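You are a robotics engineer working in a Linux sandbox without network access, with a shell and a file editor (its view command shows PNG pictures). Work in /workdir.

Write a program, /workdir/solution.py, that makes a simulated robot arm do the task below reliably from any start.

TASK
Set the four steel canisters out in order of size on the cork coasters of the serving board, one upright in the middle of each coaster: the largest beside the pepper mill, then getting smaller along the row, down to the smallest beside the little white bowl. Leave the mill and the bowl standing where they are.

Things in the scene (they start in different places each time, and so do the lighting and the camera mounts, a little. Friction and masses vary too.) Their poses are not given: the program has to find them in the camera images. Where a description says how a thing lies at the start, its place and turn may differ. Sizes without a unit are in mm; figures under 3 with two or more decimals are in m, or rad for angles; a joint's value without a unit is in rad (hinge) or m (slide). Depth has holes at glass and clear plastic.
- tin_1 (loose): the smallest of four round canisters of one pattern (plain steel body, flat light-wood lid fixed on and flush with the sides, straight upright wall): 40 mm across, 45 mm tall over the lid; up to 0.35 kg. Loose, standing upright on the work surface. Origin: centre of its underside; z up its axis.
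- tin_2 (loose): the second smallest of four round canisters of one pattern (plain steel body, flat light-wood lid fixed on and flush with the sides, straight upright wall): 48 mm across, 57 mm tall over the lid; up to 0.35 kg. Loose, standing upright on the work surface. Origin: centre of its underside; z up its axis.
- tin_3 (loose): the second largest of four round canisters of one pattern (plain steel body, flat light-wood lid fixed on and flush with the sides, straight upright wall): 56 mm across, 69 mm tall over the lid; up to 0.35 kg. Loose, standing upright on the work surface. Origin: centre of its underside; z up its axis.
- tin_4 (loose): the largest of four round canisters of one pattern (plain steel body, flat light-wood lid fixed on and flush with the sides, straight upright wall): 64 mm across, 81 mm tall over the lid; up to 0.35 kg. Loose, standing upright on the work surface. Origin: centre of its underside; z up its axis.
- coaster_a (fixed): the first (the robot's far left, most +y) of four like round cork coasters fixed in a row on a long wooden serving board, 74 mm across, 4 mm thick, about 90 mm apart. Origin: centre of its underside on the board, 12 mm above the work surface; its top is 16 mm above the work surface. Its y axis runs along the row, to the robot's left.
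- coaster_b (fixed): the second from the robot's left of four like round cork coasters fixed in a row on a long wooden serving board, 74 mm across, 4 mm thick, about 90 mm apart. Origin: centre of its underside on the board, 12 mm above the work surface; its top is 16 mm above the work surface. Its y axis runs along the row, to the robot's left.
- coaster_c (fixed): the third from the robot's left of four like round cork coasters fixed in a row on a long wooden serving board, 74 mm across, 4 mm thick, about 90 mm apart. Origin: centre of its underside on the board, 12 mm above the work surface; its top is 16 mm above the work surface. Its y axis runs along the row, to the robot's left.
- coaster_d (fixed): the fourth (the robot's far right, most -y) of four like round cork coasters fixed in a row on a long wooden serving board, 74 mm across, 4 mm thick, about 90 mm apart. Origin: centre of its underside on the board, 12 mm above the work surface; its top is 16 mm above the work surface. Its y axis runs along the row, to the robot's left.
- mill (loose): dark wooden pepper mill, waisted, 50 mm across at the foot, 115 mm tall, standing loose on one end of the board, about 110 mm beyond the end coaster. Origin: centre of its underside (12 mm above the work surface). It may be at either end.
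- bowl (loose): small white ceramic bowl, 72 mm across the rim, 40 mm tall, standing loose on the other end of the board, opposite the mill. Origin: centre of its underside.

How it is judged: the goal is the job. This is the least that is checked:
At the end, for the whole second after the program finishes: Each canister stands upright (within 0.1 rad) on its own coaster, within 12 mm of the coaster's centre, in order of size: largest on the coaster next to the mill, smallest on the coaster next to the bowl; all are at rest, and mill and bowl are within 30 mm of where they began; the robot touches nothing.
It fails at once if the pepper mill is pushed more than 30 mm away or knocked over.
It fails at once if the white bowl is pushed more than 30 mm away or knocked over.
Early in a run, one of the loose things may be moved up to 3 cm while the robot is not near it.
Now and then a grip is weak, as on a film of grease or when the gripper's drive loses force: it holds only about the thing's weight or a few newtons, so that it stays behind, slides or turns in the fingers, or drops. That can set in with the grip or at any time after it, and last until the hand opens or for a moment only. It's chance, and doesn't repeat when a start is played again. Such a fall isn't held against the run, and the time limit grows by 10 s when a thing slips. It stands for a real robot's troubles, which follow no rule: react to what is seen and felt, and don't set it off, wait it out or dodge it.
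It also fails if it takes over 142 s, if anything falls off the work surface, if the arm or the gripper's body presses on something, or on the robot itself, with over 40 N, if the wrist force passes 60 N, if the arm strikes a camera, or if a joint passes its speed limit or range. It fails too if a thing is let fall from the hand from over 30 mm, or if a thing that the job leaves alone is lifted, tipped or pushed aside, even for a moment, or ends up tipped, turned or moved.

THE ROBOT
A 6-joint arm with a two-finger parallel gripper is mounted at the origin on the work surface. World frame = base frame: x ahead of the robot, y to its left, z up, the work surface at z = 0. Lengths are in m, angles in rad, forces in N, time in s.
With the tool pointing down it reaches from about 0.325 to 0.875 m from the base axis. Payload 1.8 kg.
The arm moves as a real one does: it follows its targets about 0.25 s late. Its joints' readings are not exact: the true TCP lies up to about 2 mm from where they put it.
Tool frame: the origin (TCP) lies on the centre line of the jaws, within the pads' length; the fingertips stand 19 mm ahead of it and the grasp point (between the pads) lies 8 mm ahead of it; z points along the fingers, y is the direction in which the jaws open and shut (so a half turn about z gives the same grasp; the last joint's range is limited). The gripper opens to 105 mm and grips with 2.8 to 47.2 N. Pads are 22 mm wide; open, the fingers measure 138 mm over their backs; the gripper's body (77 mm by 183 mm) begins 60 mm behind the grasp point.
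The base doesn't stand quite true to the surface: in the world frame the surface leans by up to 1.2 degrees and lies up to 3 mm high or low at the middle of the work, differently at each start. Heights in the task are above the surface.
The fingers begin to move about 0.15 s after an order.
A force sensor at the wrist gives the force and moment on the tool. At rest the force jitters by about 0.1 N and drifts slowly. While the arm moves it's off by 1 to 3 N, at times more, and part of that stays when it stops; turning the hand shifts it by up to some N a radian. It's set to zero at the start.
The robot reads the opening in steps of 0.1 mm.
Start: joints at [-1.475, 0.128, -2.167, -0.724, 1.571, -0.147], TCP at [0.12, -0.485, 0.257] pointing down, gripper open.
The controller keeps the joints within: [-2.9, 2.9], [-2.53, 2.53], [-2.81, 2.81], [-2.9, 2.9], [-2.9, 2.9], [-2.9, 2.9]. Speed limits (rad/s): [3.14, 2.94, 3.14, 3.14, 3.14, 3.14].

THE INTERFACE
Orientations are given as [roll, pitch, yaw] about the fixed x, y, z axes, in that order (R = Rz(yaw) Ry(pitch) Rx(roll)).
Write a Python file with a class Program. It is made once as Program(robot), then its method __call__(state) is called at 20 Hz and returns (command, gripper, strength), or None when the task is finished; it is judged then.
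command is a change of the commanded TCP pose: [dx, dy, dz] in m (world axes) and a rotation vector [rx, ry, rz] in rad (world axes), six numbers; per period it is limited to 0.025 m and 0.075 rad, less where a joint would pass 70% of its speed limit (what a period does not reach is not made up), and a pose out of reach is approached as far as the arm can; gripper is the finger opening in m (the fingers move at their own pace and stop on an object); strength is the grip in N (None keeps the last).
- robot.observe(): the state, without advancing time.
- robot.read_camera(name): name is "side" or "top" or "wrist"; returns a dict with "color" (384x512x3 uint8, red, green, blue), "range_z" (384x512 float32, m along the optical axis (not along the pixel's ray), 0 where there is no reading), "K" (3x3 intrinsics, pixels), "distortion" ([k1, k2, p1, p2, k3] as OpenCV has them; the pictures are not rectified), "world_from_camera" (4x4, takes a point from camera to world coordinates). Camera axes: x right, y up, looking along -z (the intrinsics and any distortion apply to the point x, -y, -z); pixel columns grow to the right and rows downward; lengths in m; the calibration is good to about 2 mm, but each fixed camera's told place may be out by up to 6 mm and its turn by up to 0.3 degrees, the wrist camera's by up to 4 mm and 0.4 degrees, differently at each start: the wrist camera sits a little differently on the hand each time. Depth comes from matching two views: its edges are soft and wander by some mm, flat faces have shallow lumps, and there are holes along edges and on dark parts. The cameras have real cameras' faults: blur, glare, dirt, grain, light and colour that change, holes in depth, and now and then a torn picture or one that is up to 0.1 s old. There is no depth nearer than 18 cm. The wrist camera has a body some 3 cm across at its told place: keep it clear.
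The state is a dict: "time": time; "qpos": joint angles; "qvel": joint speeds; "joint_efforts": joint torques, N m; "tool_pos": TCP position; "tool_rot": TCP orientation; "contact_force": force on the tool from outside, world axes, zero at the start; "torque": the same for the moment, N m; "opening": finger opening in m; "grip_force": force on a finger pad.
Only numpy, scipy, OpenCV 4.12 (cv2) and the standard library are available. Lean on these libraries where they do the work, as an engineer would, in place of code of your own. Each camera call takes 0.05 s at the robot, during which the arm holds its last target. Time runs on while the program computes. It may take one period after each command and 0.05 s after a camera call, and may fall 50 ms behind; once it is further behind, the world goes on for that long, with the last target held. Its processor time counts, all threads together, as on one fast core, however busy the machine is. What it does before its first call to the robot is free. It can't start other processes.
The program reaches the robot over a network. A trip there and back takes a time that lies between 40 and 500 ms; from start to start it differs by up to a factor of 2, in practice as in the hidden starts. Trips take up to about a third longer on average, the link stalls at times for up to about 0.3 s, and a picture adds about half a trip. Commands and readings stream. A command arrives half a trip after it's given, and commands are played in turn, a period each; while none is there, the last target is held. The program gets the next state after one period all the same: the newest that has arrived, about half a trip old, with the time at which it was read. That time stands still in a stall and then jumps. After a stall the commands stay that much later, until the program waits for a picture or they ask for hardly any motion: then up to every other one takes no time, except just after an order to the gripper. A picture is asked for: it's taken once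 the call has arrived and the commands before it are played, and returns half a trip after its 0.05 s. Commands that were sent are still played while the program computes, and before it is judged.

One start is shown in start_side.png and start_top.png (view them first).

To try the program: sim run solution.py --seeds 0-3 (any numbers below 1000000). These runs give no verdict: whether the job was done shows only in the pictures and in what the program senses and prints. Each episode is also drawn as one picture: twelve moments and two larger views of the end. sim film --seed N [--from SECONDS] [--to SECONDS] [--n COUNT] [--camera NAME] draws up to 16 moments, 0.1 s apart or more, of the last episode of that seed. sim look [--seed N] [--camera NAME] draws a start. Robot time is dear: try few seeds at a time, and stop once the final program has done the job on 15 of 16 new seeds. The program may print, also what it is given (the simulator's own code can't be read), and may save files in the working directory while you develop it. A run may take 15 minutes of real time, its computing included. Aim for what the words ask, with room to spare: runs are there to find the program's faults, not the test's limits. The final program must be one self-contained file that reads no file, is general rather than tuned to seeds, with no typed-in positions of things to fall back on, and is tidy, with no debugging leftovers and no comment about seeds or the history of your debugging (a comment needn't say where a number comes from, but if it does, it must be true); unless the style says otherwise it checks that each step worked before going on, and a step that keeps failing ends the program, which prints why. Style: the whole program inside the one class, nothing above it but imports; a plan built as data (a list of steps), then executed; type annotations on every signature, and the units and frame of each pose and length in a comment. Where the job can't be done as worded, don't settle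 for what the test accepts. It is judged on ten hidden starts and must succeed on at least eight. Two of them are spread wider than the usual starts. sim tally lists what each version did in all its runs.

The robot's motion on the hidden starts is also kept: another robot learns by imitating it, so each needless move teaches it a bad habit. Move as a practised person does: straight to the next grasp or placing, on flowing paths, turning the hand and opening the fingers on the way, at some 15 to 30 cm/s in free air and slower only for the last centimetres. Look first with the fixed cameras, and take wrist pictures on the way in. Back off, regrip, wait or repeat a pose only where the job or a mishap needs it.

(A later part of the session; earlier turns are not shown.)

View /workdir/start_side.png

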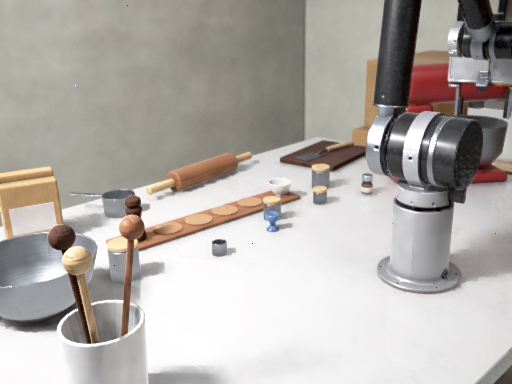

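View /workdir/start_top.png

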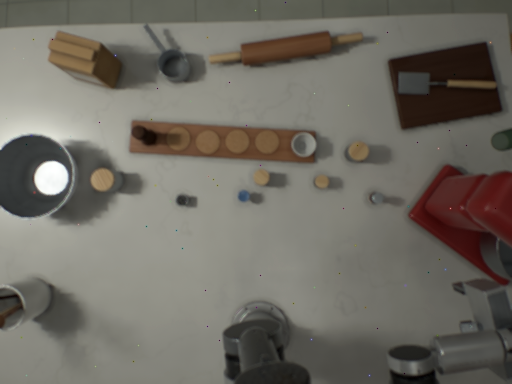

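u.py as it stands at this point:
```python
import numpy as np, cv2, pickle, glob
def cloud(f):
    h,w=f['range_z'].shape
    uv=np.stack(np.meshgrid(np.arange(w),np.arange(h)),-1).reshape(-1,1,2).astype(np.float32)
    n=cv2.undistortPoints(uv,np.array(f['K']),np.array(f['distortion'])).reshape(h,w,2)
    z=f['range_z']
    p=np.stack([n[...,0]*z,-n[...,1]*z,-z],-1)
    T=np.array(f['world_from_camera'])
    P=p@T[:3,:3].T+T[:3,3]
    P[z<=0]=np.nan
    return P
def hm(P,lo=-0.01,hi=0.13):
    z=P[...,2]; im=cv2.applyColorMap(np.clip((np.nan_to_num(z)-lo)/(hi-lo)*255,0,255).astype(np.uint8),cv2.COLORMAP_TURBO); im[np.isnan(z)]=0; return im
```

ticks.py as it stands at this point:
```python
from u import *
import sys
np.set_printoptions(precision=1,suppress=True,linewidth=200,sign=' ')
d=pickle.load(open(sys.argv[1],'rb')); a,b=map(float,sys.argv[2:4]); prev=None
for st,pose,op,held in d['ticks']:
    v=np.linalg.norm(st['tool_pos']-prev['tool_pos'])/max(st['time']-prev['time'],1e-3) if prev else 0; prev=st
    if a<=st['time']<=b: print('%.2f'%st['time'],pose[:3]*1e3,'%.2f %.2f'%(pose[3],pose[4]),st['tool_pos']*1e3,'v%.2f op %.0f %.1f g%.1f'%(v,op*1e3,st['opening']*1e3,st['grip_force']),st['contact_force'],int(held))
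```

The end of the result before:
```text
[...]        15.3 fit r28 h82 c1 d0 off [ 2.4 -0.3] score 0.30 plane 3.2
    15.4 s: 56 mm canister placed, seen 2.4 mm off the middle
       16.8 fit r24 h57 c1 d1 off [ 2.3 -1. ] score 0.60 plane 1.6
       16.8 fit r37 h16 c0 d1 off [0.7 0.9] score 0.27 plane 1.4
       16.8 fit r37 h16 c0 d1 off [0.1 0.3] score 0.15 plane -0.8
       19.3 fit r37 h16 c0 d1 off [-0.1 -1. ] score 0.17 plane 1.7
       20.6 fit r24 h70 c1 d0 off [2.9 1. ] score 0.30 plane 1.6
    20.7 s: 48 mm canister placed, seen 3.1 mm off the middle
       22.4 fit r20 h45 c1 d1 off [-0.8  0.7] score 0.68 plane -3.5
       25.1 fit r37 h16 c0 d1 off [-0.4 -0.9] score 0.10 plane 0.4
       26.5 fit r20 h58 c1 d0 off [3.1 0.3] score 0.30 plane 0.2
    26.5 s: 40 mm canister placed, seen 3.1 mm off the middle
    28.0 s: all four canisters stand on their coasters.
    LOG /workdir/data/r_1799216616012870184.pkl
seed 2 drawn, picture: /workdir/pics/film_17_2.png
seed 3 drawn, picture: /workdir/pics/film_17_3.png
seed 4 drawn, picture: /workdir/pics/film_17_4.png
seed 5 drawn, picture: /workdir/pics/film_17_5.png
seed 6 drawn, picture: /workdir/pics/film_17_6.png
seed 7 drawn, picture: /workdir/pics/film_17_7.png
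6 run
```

```bash
cd /workdir; cat > pk.py <<'E'
from u import *
import sys
np.set_printoptions(precision=1,suppress=True,linewidth=200,sign=' ')
for fn in sys.argv[1:]:
    d=pickle.load(open(fn,'rb')); T=d['ticks']; print(fn)
    for i in range(1,len(T)-8):
        if T[i][3]!=T[i-1][3]:
            F=np.array([t[0]['contact_force'] for t in T[max(i-5,0):i+8]]); k=np.argmax(np.linalg.norm(F,axis=1))
            g=[t[0]['grip_force'] for t in T[i:] [:40] if t[3]]
            print('  grip ' if T[i][3] else '  place','%.2f'%T[i][0]['time'],'peak',F[k],'err',(T[i+2][0]['tool_pos']-T[i-1][1][:3])*1e3,'yaw %.2f'%T[i][1][3], 'ming %.1f'%min(g[3:]) if T[i][3] and len(g)>3 else '')
E
python3 pk.py $(ls data/r_* | tail -6); python3 ticks.py data/r_1799216619106738537.pkl 13.2 15.3;  python3 ticks.py data/r_1799216598305628118.pkl 12.9 14.6
```

```text
data/r_1799216597198498747.pkl
  grip  3.82 peak [-0.7  1.1  6.1] err [ 0.5 -0.9  2. ] yaw -1.33 ming 18.0
  place 7.05 peak [-4.8  1.1 12.8] err [ 1.4 -1.1 -0.6] yaw -1.33 
  grip  10.10 peak [-1.3  0.7  7.1] err [-0.5  0.   1.5] yaw -1.42 ming 18.0
  place 12.57 peak [-3.4  0.9  9.8] err [ 1.7 -0.8 -0.5] yaw -1.42 
  grip  15.66 peak [-1.5 -0.2  4.7] err [-0.7 -0.6  1.3] yaw -1.42 ming 18.0
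  place 18.08 peak [-4.6  0.3 13.8] err [ 2.3 -0.5 -0.5] yaw -1.42 
  grip  21.76 peak [-0.9  0.3  4.5] err [ 0.5 -0.2  1.9] yaw -1.59 ming 18.0
  place 24.53 peak [-7.2  0.2 20.8] err [ 3.2  0.  -0.2] yaw -1.59 
data/r_1799216598305628118.pkl
  grip  5.18 peak [-1.8 -0.9  7.5] err [ 1.1 -0.1  2.3] yaw -1.33 ming 18.0
  place 8.19 peak [-5.9 -0.3 13.4] err [ 2.1 -0.6 -0.5] yaw -1.33 
  grip  11.60 peak [-1.3  0.5  7.5] err [-0.4 -0.2  1.7] yaw -1.33 ming 13.1
  place 14.04 peak [-11.1   0.9  30.3] err [ 3.7 -0.9 -0.9] yaw -1.33 
  grip  17.12 peak [-0.9 -0.4  3.2] err [-0.2 -0.6  1.5] yaw -1.42 ming 18.0
  place 20.22 peak [-4.4  1.  11.2] err [ 1.7 -1.1 -0.4] yaw -1.42 
  grip  23.12 peak [-0.5  0.5  4.5] err [ 0.3 -1.   1.8] yaw -1.42 ming 18.0
  place 25.43 peak [-4.1  1.  11.1] err [ 1.8 -1.3 -0.6] yaw -1.42 
data/r_1799216599674581328.pkl
  grip  4.37 peak [-1.   1.   6.6] err [ 2.  -0.9  2.5] yaw -1.33 ming 18.0
  place 7.38 peak [-5.6 -1.7 12.8] err [ 1.6 -0.2 -0.3] yaw -1.33 
  grip  11.80 peak [ 1.1  0.3  3.6] err [-0.3 -0.   1.3] yaw -2.38 ming 18.0
  place 15.22 peak [ 1.6 -0.2 -2.6] err [ 0.7 -0.5  0.2] yaw -2.29 
  grip  18.18 peak [ 0.4 -0.7  6.6] err [ 0.8 -0.3  2. ] yaw -2.20 ming 18.0
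  place 20.70 peak [-2.6 -0.4 11.1] err [ 1.9 -0.6 -0.2] yaw -2.11 
  grip  25.51 peak [-2.  -3.4  4.7] err [ 0.5 -0.2  2. ] yaw 0.42 ming 18.0
  place 28.93 peak [-5.3 -2.7 13.1] err [ 1.9 -2.7 -0.4] yaw 0.94 
data/r_1799216601302163832.pkl
  grip  3.72 peak [-1.9  1.   6.8] err [ 0.  -0.7  1.8] yaw -0.63 ming 18.0
  place 7.47 peak [-5.  -1.1 12.5] err [ 2.2 -0.4 -0.4] yaw -0.72 
  grip  10.63 peak [-1.9 -0.   5.8] err [ 0.2 -0.6  1.8] yaw -0.72 ming 11.5
  place 13.27 peak [-6.7 -0.7 20. ] err [ 3.2 -0.4 -0.6] yaw -1.07 
  grip  16.82 peak [-0.7 -0.7  4.3] err [ 0.6 -0.2  2.1] yaw -1.85 ming 18.0
  place 20.09 peak [-4.1 -0.1 11.5] err [ 2.1 -0.9 -0.4] yaw -1.85 
  grip  23.25 peak [ 0.  -0.3  2.9] err [ 0.3 -0.7  1.9] yaw -2.03 ming 13.1
  place 26.21 peak [-4.4  0.9 15.6] err [ 1.5 -1.  -0.6] yaw -2.03 
data/r_1799216616012870184.pkl
  grip  5.66 peak [-1.1 -0.9  6.1] err [ 0.6 -0.2  1.9] yaw -1.59 ming 18.0
  place 8.66 peak [-4.1 -0.9 11.8] err [ 2.1 -0.4 -0.6] yaw -1.59 
  grip  12.21 peak [-0.1 -0.5 -2.2] err [-1.  -0.   0.6] yaw -1.59 ming 18.0
  place 15.08 peak [-5.7 -0.3 16.7] err [ 1.8 -0.7 -0.6] yaw -1.59 
  grip  18.04 peak [-1.  -0.3  4.5] err [ 0.  -0.6  1.7] yaw -1.59 ming 18.0
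  place 20.43 peak [-4.3  0.2 12.4] err [ 2.  -0.9 -0.7] yaw -1.59 
  grip  23.69 peak [-0.5 -0.2  2.6] err [ 0.2 -0.6  1.5] yaw -1.59 ming 18.0
  place 26.25 peak [-4.2  0.6 12.2] err [ 2.  -1.3 -0.7] yaw -1.59 
data/r_1799216619106738537.pkl
  grip  5.07 peak [-2.1 -0.6  7.3] err [ 1.2 -0.2  2.2] yaw -1.33 ming 18.0
  place 7.51 peak [-5.1 -1.1 10.2] err [ 1.9 -0.3 -0.3] yaw -1.33 
  grip  11.11 peak [ 2.2  0.4  6.7] err [ 1.1  0.3  2.3] yaw -1.68 ming 14.0
  place 14.43 peak [-14.1   1.2  35.3] err [ 2.9 -0.3 -0.1] yaw -1.68 
  grip  18.57 peak [-0.4  0.5  4.3] err [ 0.5 -0.9  2. ] yaw -1.42 ming 18.0
  place 21.60 peak [-4.3  0.6  8.8] err [-0.5 -0.4  0. ] yaw -1.42 
  grip  25.11 peak [ 1.1 -2.4  4.4] err [ 0.4 -0.5  1.8] yaw -2.72 ming 8.8
  place 27.77 peak [-4.7  0.6 18.9] err [ 0.9 -0.9 -0.6] yaw -2.29 
13.21 [ 579.    54.1  113.4] -1.68 0.00 [ 555.5  103.5  185.5] v0.27 op 40 55.7 g18.0 [ 2.  -0.1 -1.5] 1
13.25 [ 579.    54.1  106.9] -1.68 0.00 [ 559.1   94.   181.9] v0.26 op 40 55.7 g18.0 [ 0.3 -1.5 -3.2] 1
13.30 [ 579.    54.1  101.3] -1.68 0.00 [ 563.2   84.   176.1] v0.25 op 40 55.7 g18.0 [ 0.7 -2.5 -1.9] 1
13.36 [ 579.    54.1   98.1] -1.68 0.00 [ 567.4   75.   167.2] v0.23 op 40 55.7 g18.0 [ 0.9 -2.1 -1.4] 1
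13.63 [ 579.    54.    94.7] -1.68 0.00 [ 577.9   60.2  121.6] v0.18 op 40 55.7 g18.0 [ 2.1  0.3 -2.3] 1
13.68 [ 579.    54.    91.3] -1.68 0.00 [ 577.8   59.7  115.3] v0.13 op 40 55.7 g18.0 [ 0.5 -0.9 -2.6] 1
13.73 [ 579.    53.9   88. ] -1.68 0.00 [ 577.7   59.1  110.7] v0.09 op 40 55.7 g18.0 [ 0.8 -0.3 -2.8] 1
13.78 [ 579.1   53.9   84.6] -1.68 0.00 [ 578.1   58.2  107.7] v0.06 op 40 55.7 g18.0 [ 0.6 -0.5 -1.7] 1
13.83 [ 579.1   53.8   81.2] -1.68 0.00 [ 578.8   57.3  105.5] v0.05 op 40 55.7 g18.0 [ 1.  -0.7 -1.2] 1
13.88 [ 579.1   53.8   77.9] -1.68 0.00 [ 579.3   56.6  103.4] v0.05 op 40 55.7 g18.0 [ 0.9 -1.2 -1.2] 1
13.93 [ 579.1   53.8   74.8] -1.68 0.00 [ 579.7   55.7   99.9] v0.06 op 40 55.7 g18.0 [ 0.7 -0.7 -2.2] 1
13.98 [ 579.1   53.8   72.6] -1.68 0.00 [ 579.7   55.1   96.4] v0.07 op 40 55.7 g18.0 [ 0.4  0.2 -2.1] 1
14.03 [ 579.1   53.8   71.4] -1.68 0.00 [ 579.6   54.5   92.6] v0.08 op 40 55.7 g18.0 [ 0.9 -1.  -1.8] 1
14.08 [ 579.1   53.8   71.4] -1.68 0.00 [ 579.4   54.2   88.6] v0.08 op 40 55.7 g18.0 [ 0.4 -0.5 -2.5] 1
14.13 [ 579.1   53.8   71.4] -1.68 0.00 [ 579.3   53.9   84.8] v0.08 op 40 55.7 g18.0 [ 0.2 -0.5 -1.3] 1
14.18 [ 579.1   53.8   71.4] -1.68 0.00 [ 579.1   53.7   81.2] v0.07 op 40 55.7 g18.0 [ 1.  -0.3 -1.6] 1
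14.22 [ 579.1   53.8   71.4] -1.68 0.00 [ 579.1   53.8   78.7] v0.06 op 40 55.7 g18.0 [-3.1  5.3 12.4] 1
14.28 [ 579.1   53.8   71.4] -1.68 0.00 [ 580.5   53.7   77.8] v0.03 op 40 55.7 g18.0 [-4.3  5.2 21.5] 1
14.33 [ 579.1   53.8   71.4] -1.68 0.00 [ 581.2   53.6   77.5] v0.01 op 40 55.7 g18.1 [-10.8   2.7  31.4] 1
14.38 [ 579.1   53.8   77.5] -1.68 0.00 [ 581.5   53.5   77.5] v0.01 op 40 55.7 g18.2 [-11.6   1.3  32.3] 1
14.43 [ 579.1   53.8   77.5] -1.68 0.00 [ 581.8   53.5   77.5] v0.00 op 76 55.7 g18.2 [-11.7   1.2  32.7] 0
14.48 [ 579.1   53.8   77.5] -1.68 0.00 [ 581.9   53.5   77.4] v0.00 op 76 55.7 g18.2 [-11.2   1.2  32.7] 0
14.59 [ 579.1   53.8   77.5] -1.68 0.00 [ 581.9   53.5   77.4] v0.00 op 76 55.7 g18.2 [-14.1   1.2  35.3] 0
14.59 [ 579.1   53.8   77.5] -1.68 0.00 [ 581.9   53.5   77.4] v0.00 op 76 55.7 g18.2 [-14.1   1.2  35.3] 0
14.59 [ 579.1   53.8   77.5] -1.68 0.00 [ 581.9   53.5   77.4] v0.00 op 76 55.7 g18.2 [-14.1   1.2  35.3] 0
14.59 [ 579.1   53.8   77.5] -1.68 0.00 [ 581.9   53.5   77.4] v0.00 op 76 55.7 g18.2 [-14.1   1.2  35.3] 0
14.85 [ 579.1   53.8   78.4] -1.68 0.00 [ 578.8   53.6   74.3] v0.02 op 76 75.4 g0.0 [ 0.6 -0.5 -0. ] 0
14.90 [ 579.1   53.8   80.9] -1.68 0.00 [ 578.7   53.6   74.7] v0.01 op 76 75.8 g0.0 [ 0.4 -0.3  0.2] 0
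14.95 [ 579.1   53.8   85.2] -1.68 0.00 [ 578.8   53.6   75.4] v0.02 op 76 76.0 g0.0 [ 0.5 -0.7 -0. ] 0
15.00 [ 579.1   53.7   91.2] -1.68 0.00 [ 578.9   53.6   76.3] v0.02 op 76 76.0 g0.0 [ 0.4 -0.6  0.4] 0
15.04 [ 579.1   53.4   98.9] -1.68 0.00 [ 579.1   53.6   77. ] v0.02 op 76 76.0 g0.0 [ 0.5 -0.5  0.4] 0
15.10 [ 579.    52.5  108.3] -1.68 0.00 [ 579.2   53.6   77.6] v0.01 op 76 76.0 g0.0 [ 0.8 -0.3  0.1] 0
15.15 [ 578.9   49.6  118.9] -1.67 0.00 [ 579.2   53.5   77.9] v0.01 op 76 76.0 g0.0 [ 0.9 -0.1  0.1] 0
15.20 [ 578.5   40.9  128. ] -1.67 0.00 [ 579.2   53.4   78.1] v0.01 op 76 76.0 g0.0 [ 0.9 -0.2  0.1] 0
15.25 [ 578.    27.7  131.6] -1.66 0.00 [ 579.1   53.4   78.2] v0.00 op 76 76.0 g0.0 [ 0.8 -0.4  0. ] 0
15.29 [ 577.4   14.1  132.6] -1.65 0.00 [ 579.    53.5   78.4] v0.00 op 76 76.0 g0.0 [ 0.7 -0.5 -0. ] 0
12.95 [623.5 -12.3  91.9] -1.33 0.00 [592.2 -42.6 118.1] v0.22 op 40 55.7 g18.0 [ 0.6 -0.7 -1. ] 1
13.24 [623.4 -12.4  88.6] -1.33 0.00 [619.1 -20.2 100.1] v0.13 op 40 55.7 g18.0 [ 0.4  0.3 -2.4] 1
13.28 [623.4 -12.5  85.3] -1.33 0.00 [620.1 -18.5  98.3] v0.06 op 40 55.7 g18.0 [ 0.4  0.8 -2.2] 1
13.34 [623.3 -12.7  81.9] -1.33 0.00 [621.3 -16.7  97.2] v0.04 op 40 55.7 g18.0 [ 0.2 -0.  -2.1] 1
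13.38 [623.3 -12.8  78.6] -1.33 0.00 [621.9 -15.7  96.7] v0.03 op 40 55.7 g18.0 [ 0.3 -0.3 -1.7] 1
13.44 [623.2 -12.8  75.3] -1.33 0.00 [622.2 -14.7  95.3] v0.03 op 40 55.7 g18.0 [ 0.1  0.1 -1.3] 1
13.49 [623.2 -12.9  71.9] -1.33 0.00 [622. -14.  93.] v0.05 op 40 55.7 g18.0 [-0.2  0.2 -1.9] 1
13.54 [623.2 -12.9  68.9] -1.33 0.00 [622.2 -13.7  90.5] v0.05 op 40 55.7 g18.0 [-0.2  0.3 -1.5] 1
13.58 [623.2 -12.9  66.8] -1.33 0.00 [622.5 -13.5  88.2] v0.06 op 40 55.7 g18.0 [-0.2 -0.5 -1.8] 1
13.64 [623.2 -12.9  65.6] -1.33 0.00 [622.6 -13.4  84.3] v0.07 op 40 55.7 g18.0 [ 0.4 -0.4 -1.1] 1
13.69 [623.2 -12.9  65.6] -1.33 0.00 [622.7 -13.3  80.9] v0.07 op 40 55.7 g18.0 [ 0.3 -0.2 -1.6] 1
13.74 [623.2 -12.9  65.6] -1.33 0.00 [622.6 -13.2  77.4] v0.07 op 40 55.7 g18.0 [-0.1 -0.8 -2.3] 1
13.79 [623.2 -12.9  65.6] -1.33 0.00 [622.6 -13.2  74.1] v0.07 op 40 55.7 g18.0 [ 0.  -0.6 -1.5] 1
13.83 [623.2 -12.9  65.6] -1.33 0.00 [623.3 -13.3  72.8] v0.04 op 40 55.7 g18.0 [-6.1  1.  19.8] 1
13.89 [623.2 -12.9  65.6] -1.33 0.00 [625.5 -13.6  72.8] v0.04 op 40 55.7 g18.1 [-8.9  0.4 24.4] 1
13.94 [623.2 -12.9  65.6] -1.33 0.00 [626.3 -13.7  72.6] v0.02 op 40 55.7 g18.1 [-10.    1.2  29.1] 1
13.99 [623.2 -12.9  72.5] -1.33 0.00 [626.8 -13.8  72.5] v0.01 op 40 55.7 g18.1 [-8.7  0.3 26.4] 1
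14.04 [623.2 -12.9  72.5] -1.33 0.00 [627.1 -13.8  72.5] v0.01 op 76 55.7 g18.2 [-11.1   0.9  30.3] 0
14.09 [623.2 -12.9  72.5] -1.33 0.00 [627.3 -13.8  72.4] v0.00 op 76 55.7 g18.2 [-10.1   0.8  30.5] 0
14.27 [623.2 -12.9  72.5] -1.33 0.00 [626.9 -13.8  71.7] v0.00 op 76 57.0 g0.6 [ 1.4  0.5  0.9] 0
14.32 [623.2 -12.9  73.4] -1.33 0.00 [626.  -13.6  70.8] v0.03 op 76 63.4 g0.0 [ 0.4  0.1  0.8] 0
14.37 [623.2 -12.9  75.8] -1.33 0.00 [625.4 -13.5  70.1] v0.02 op 76 70.9 g0.0 [ 0.7 -0.3  0.5] 0
14.42 [623.2 -12.8  79.9] -1.33 0.00 [624.8 -13.4  69.5] v0.02 op 76 74.3 g0.0 [ 0.2 -0.1 -0.2] 0
14.46 [623.1 -12.8  85.7] -1.33 0.00 [624.5 -13.4  69.6] v0.01 op 76 75.2 g0.0 [-0.1  0.1 -0.3] 0
14.52 [623.  -12.6  93.1] -1.33 0.00 [624.5 -13.4  70.6] v0.02 op 76 75.8 g0.0 [-0.1 -0.2 -0.5] 0
14.57 [622.7 -12.1 102.1] -1.33 0.00 [624.6 -13.4  72. ] v0.03 op 76 76.0 g0.0 [-0.3  0.2  0.1] 0
```

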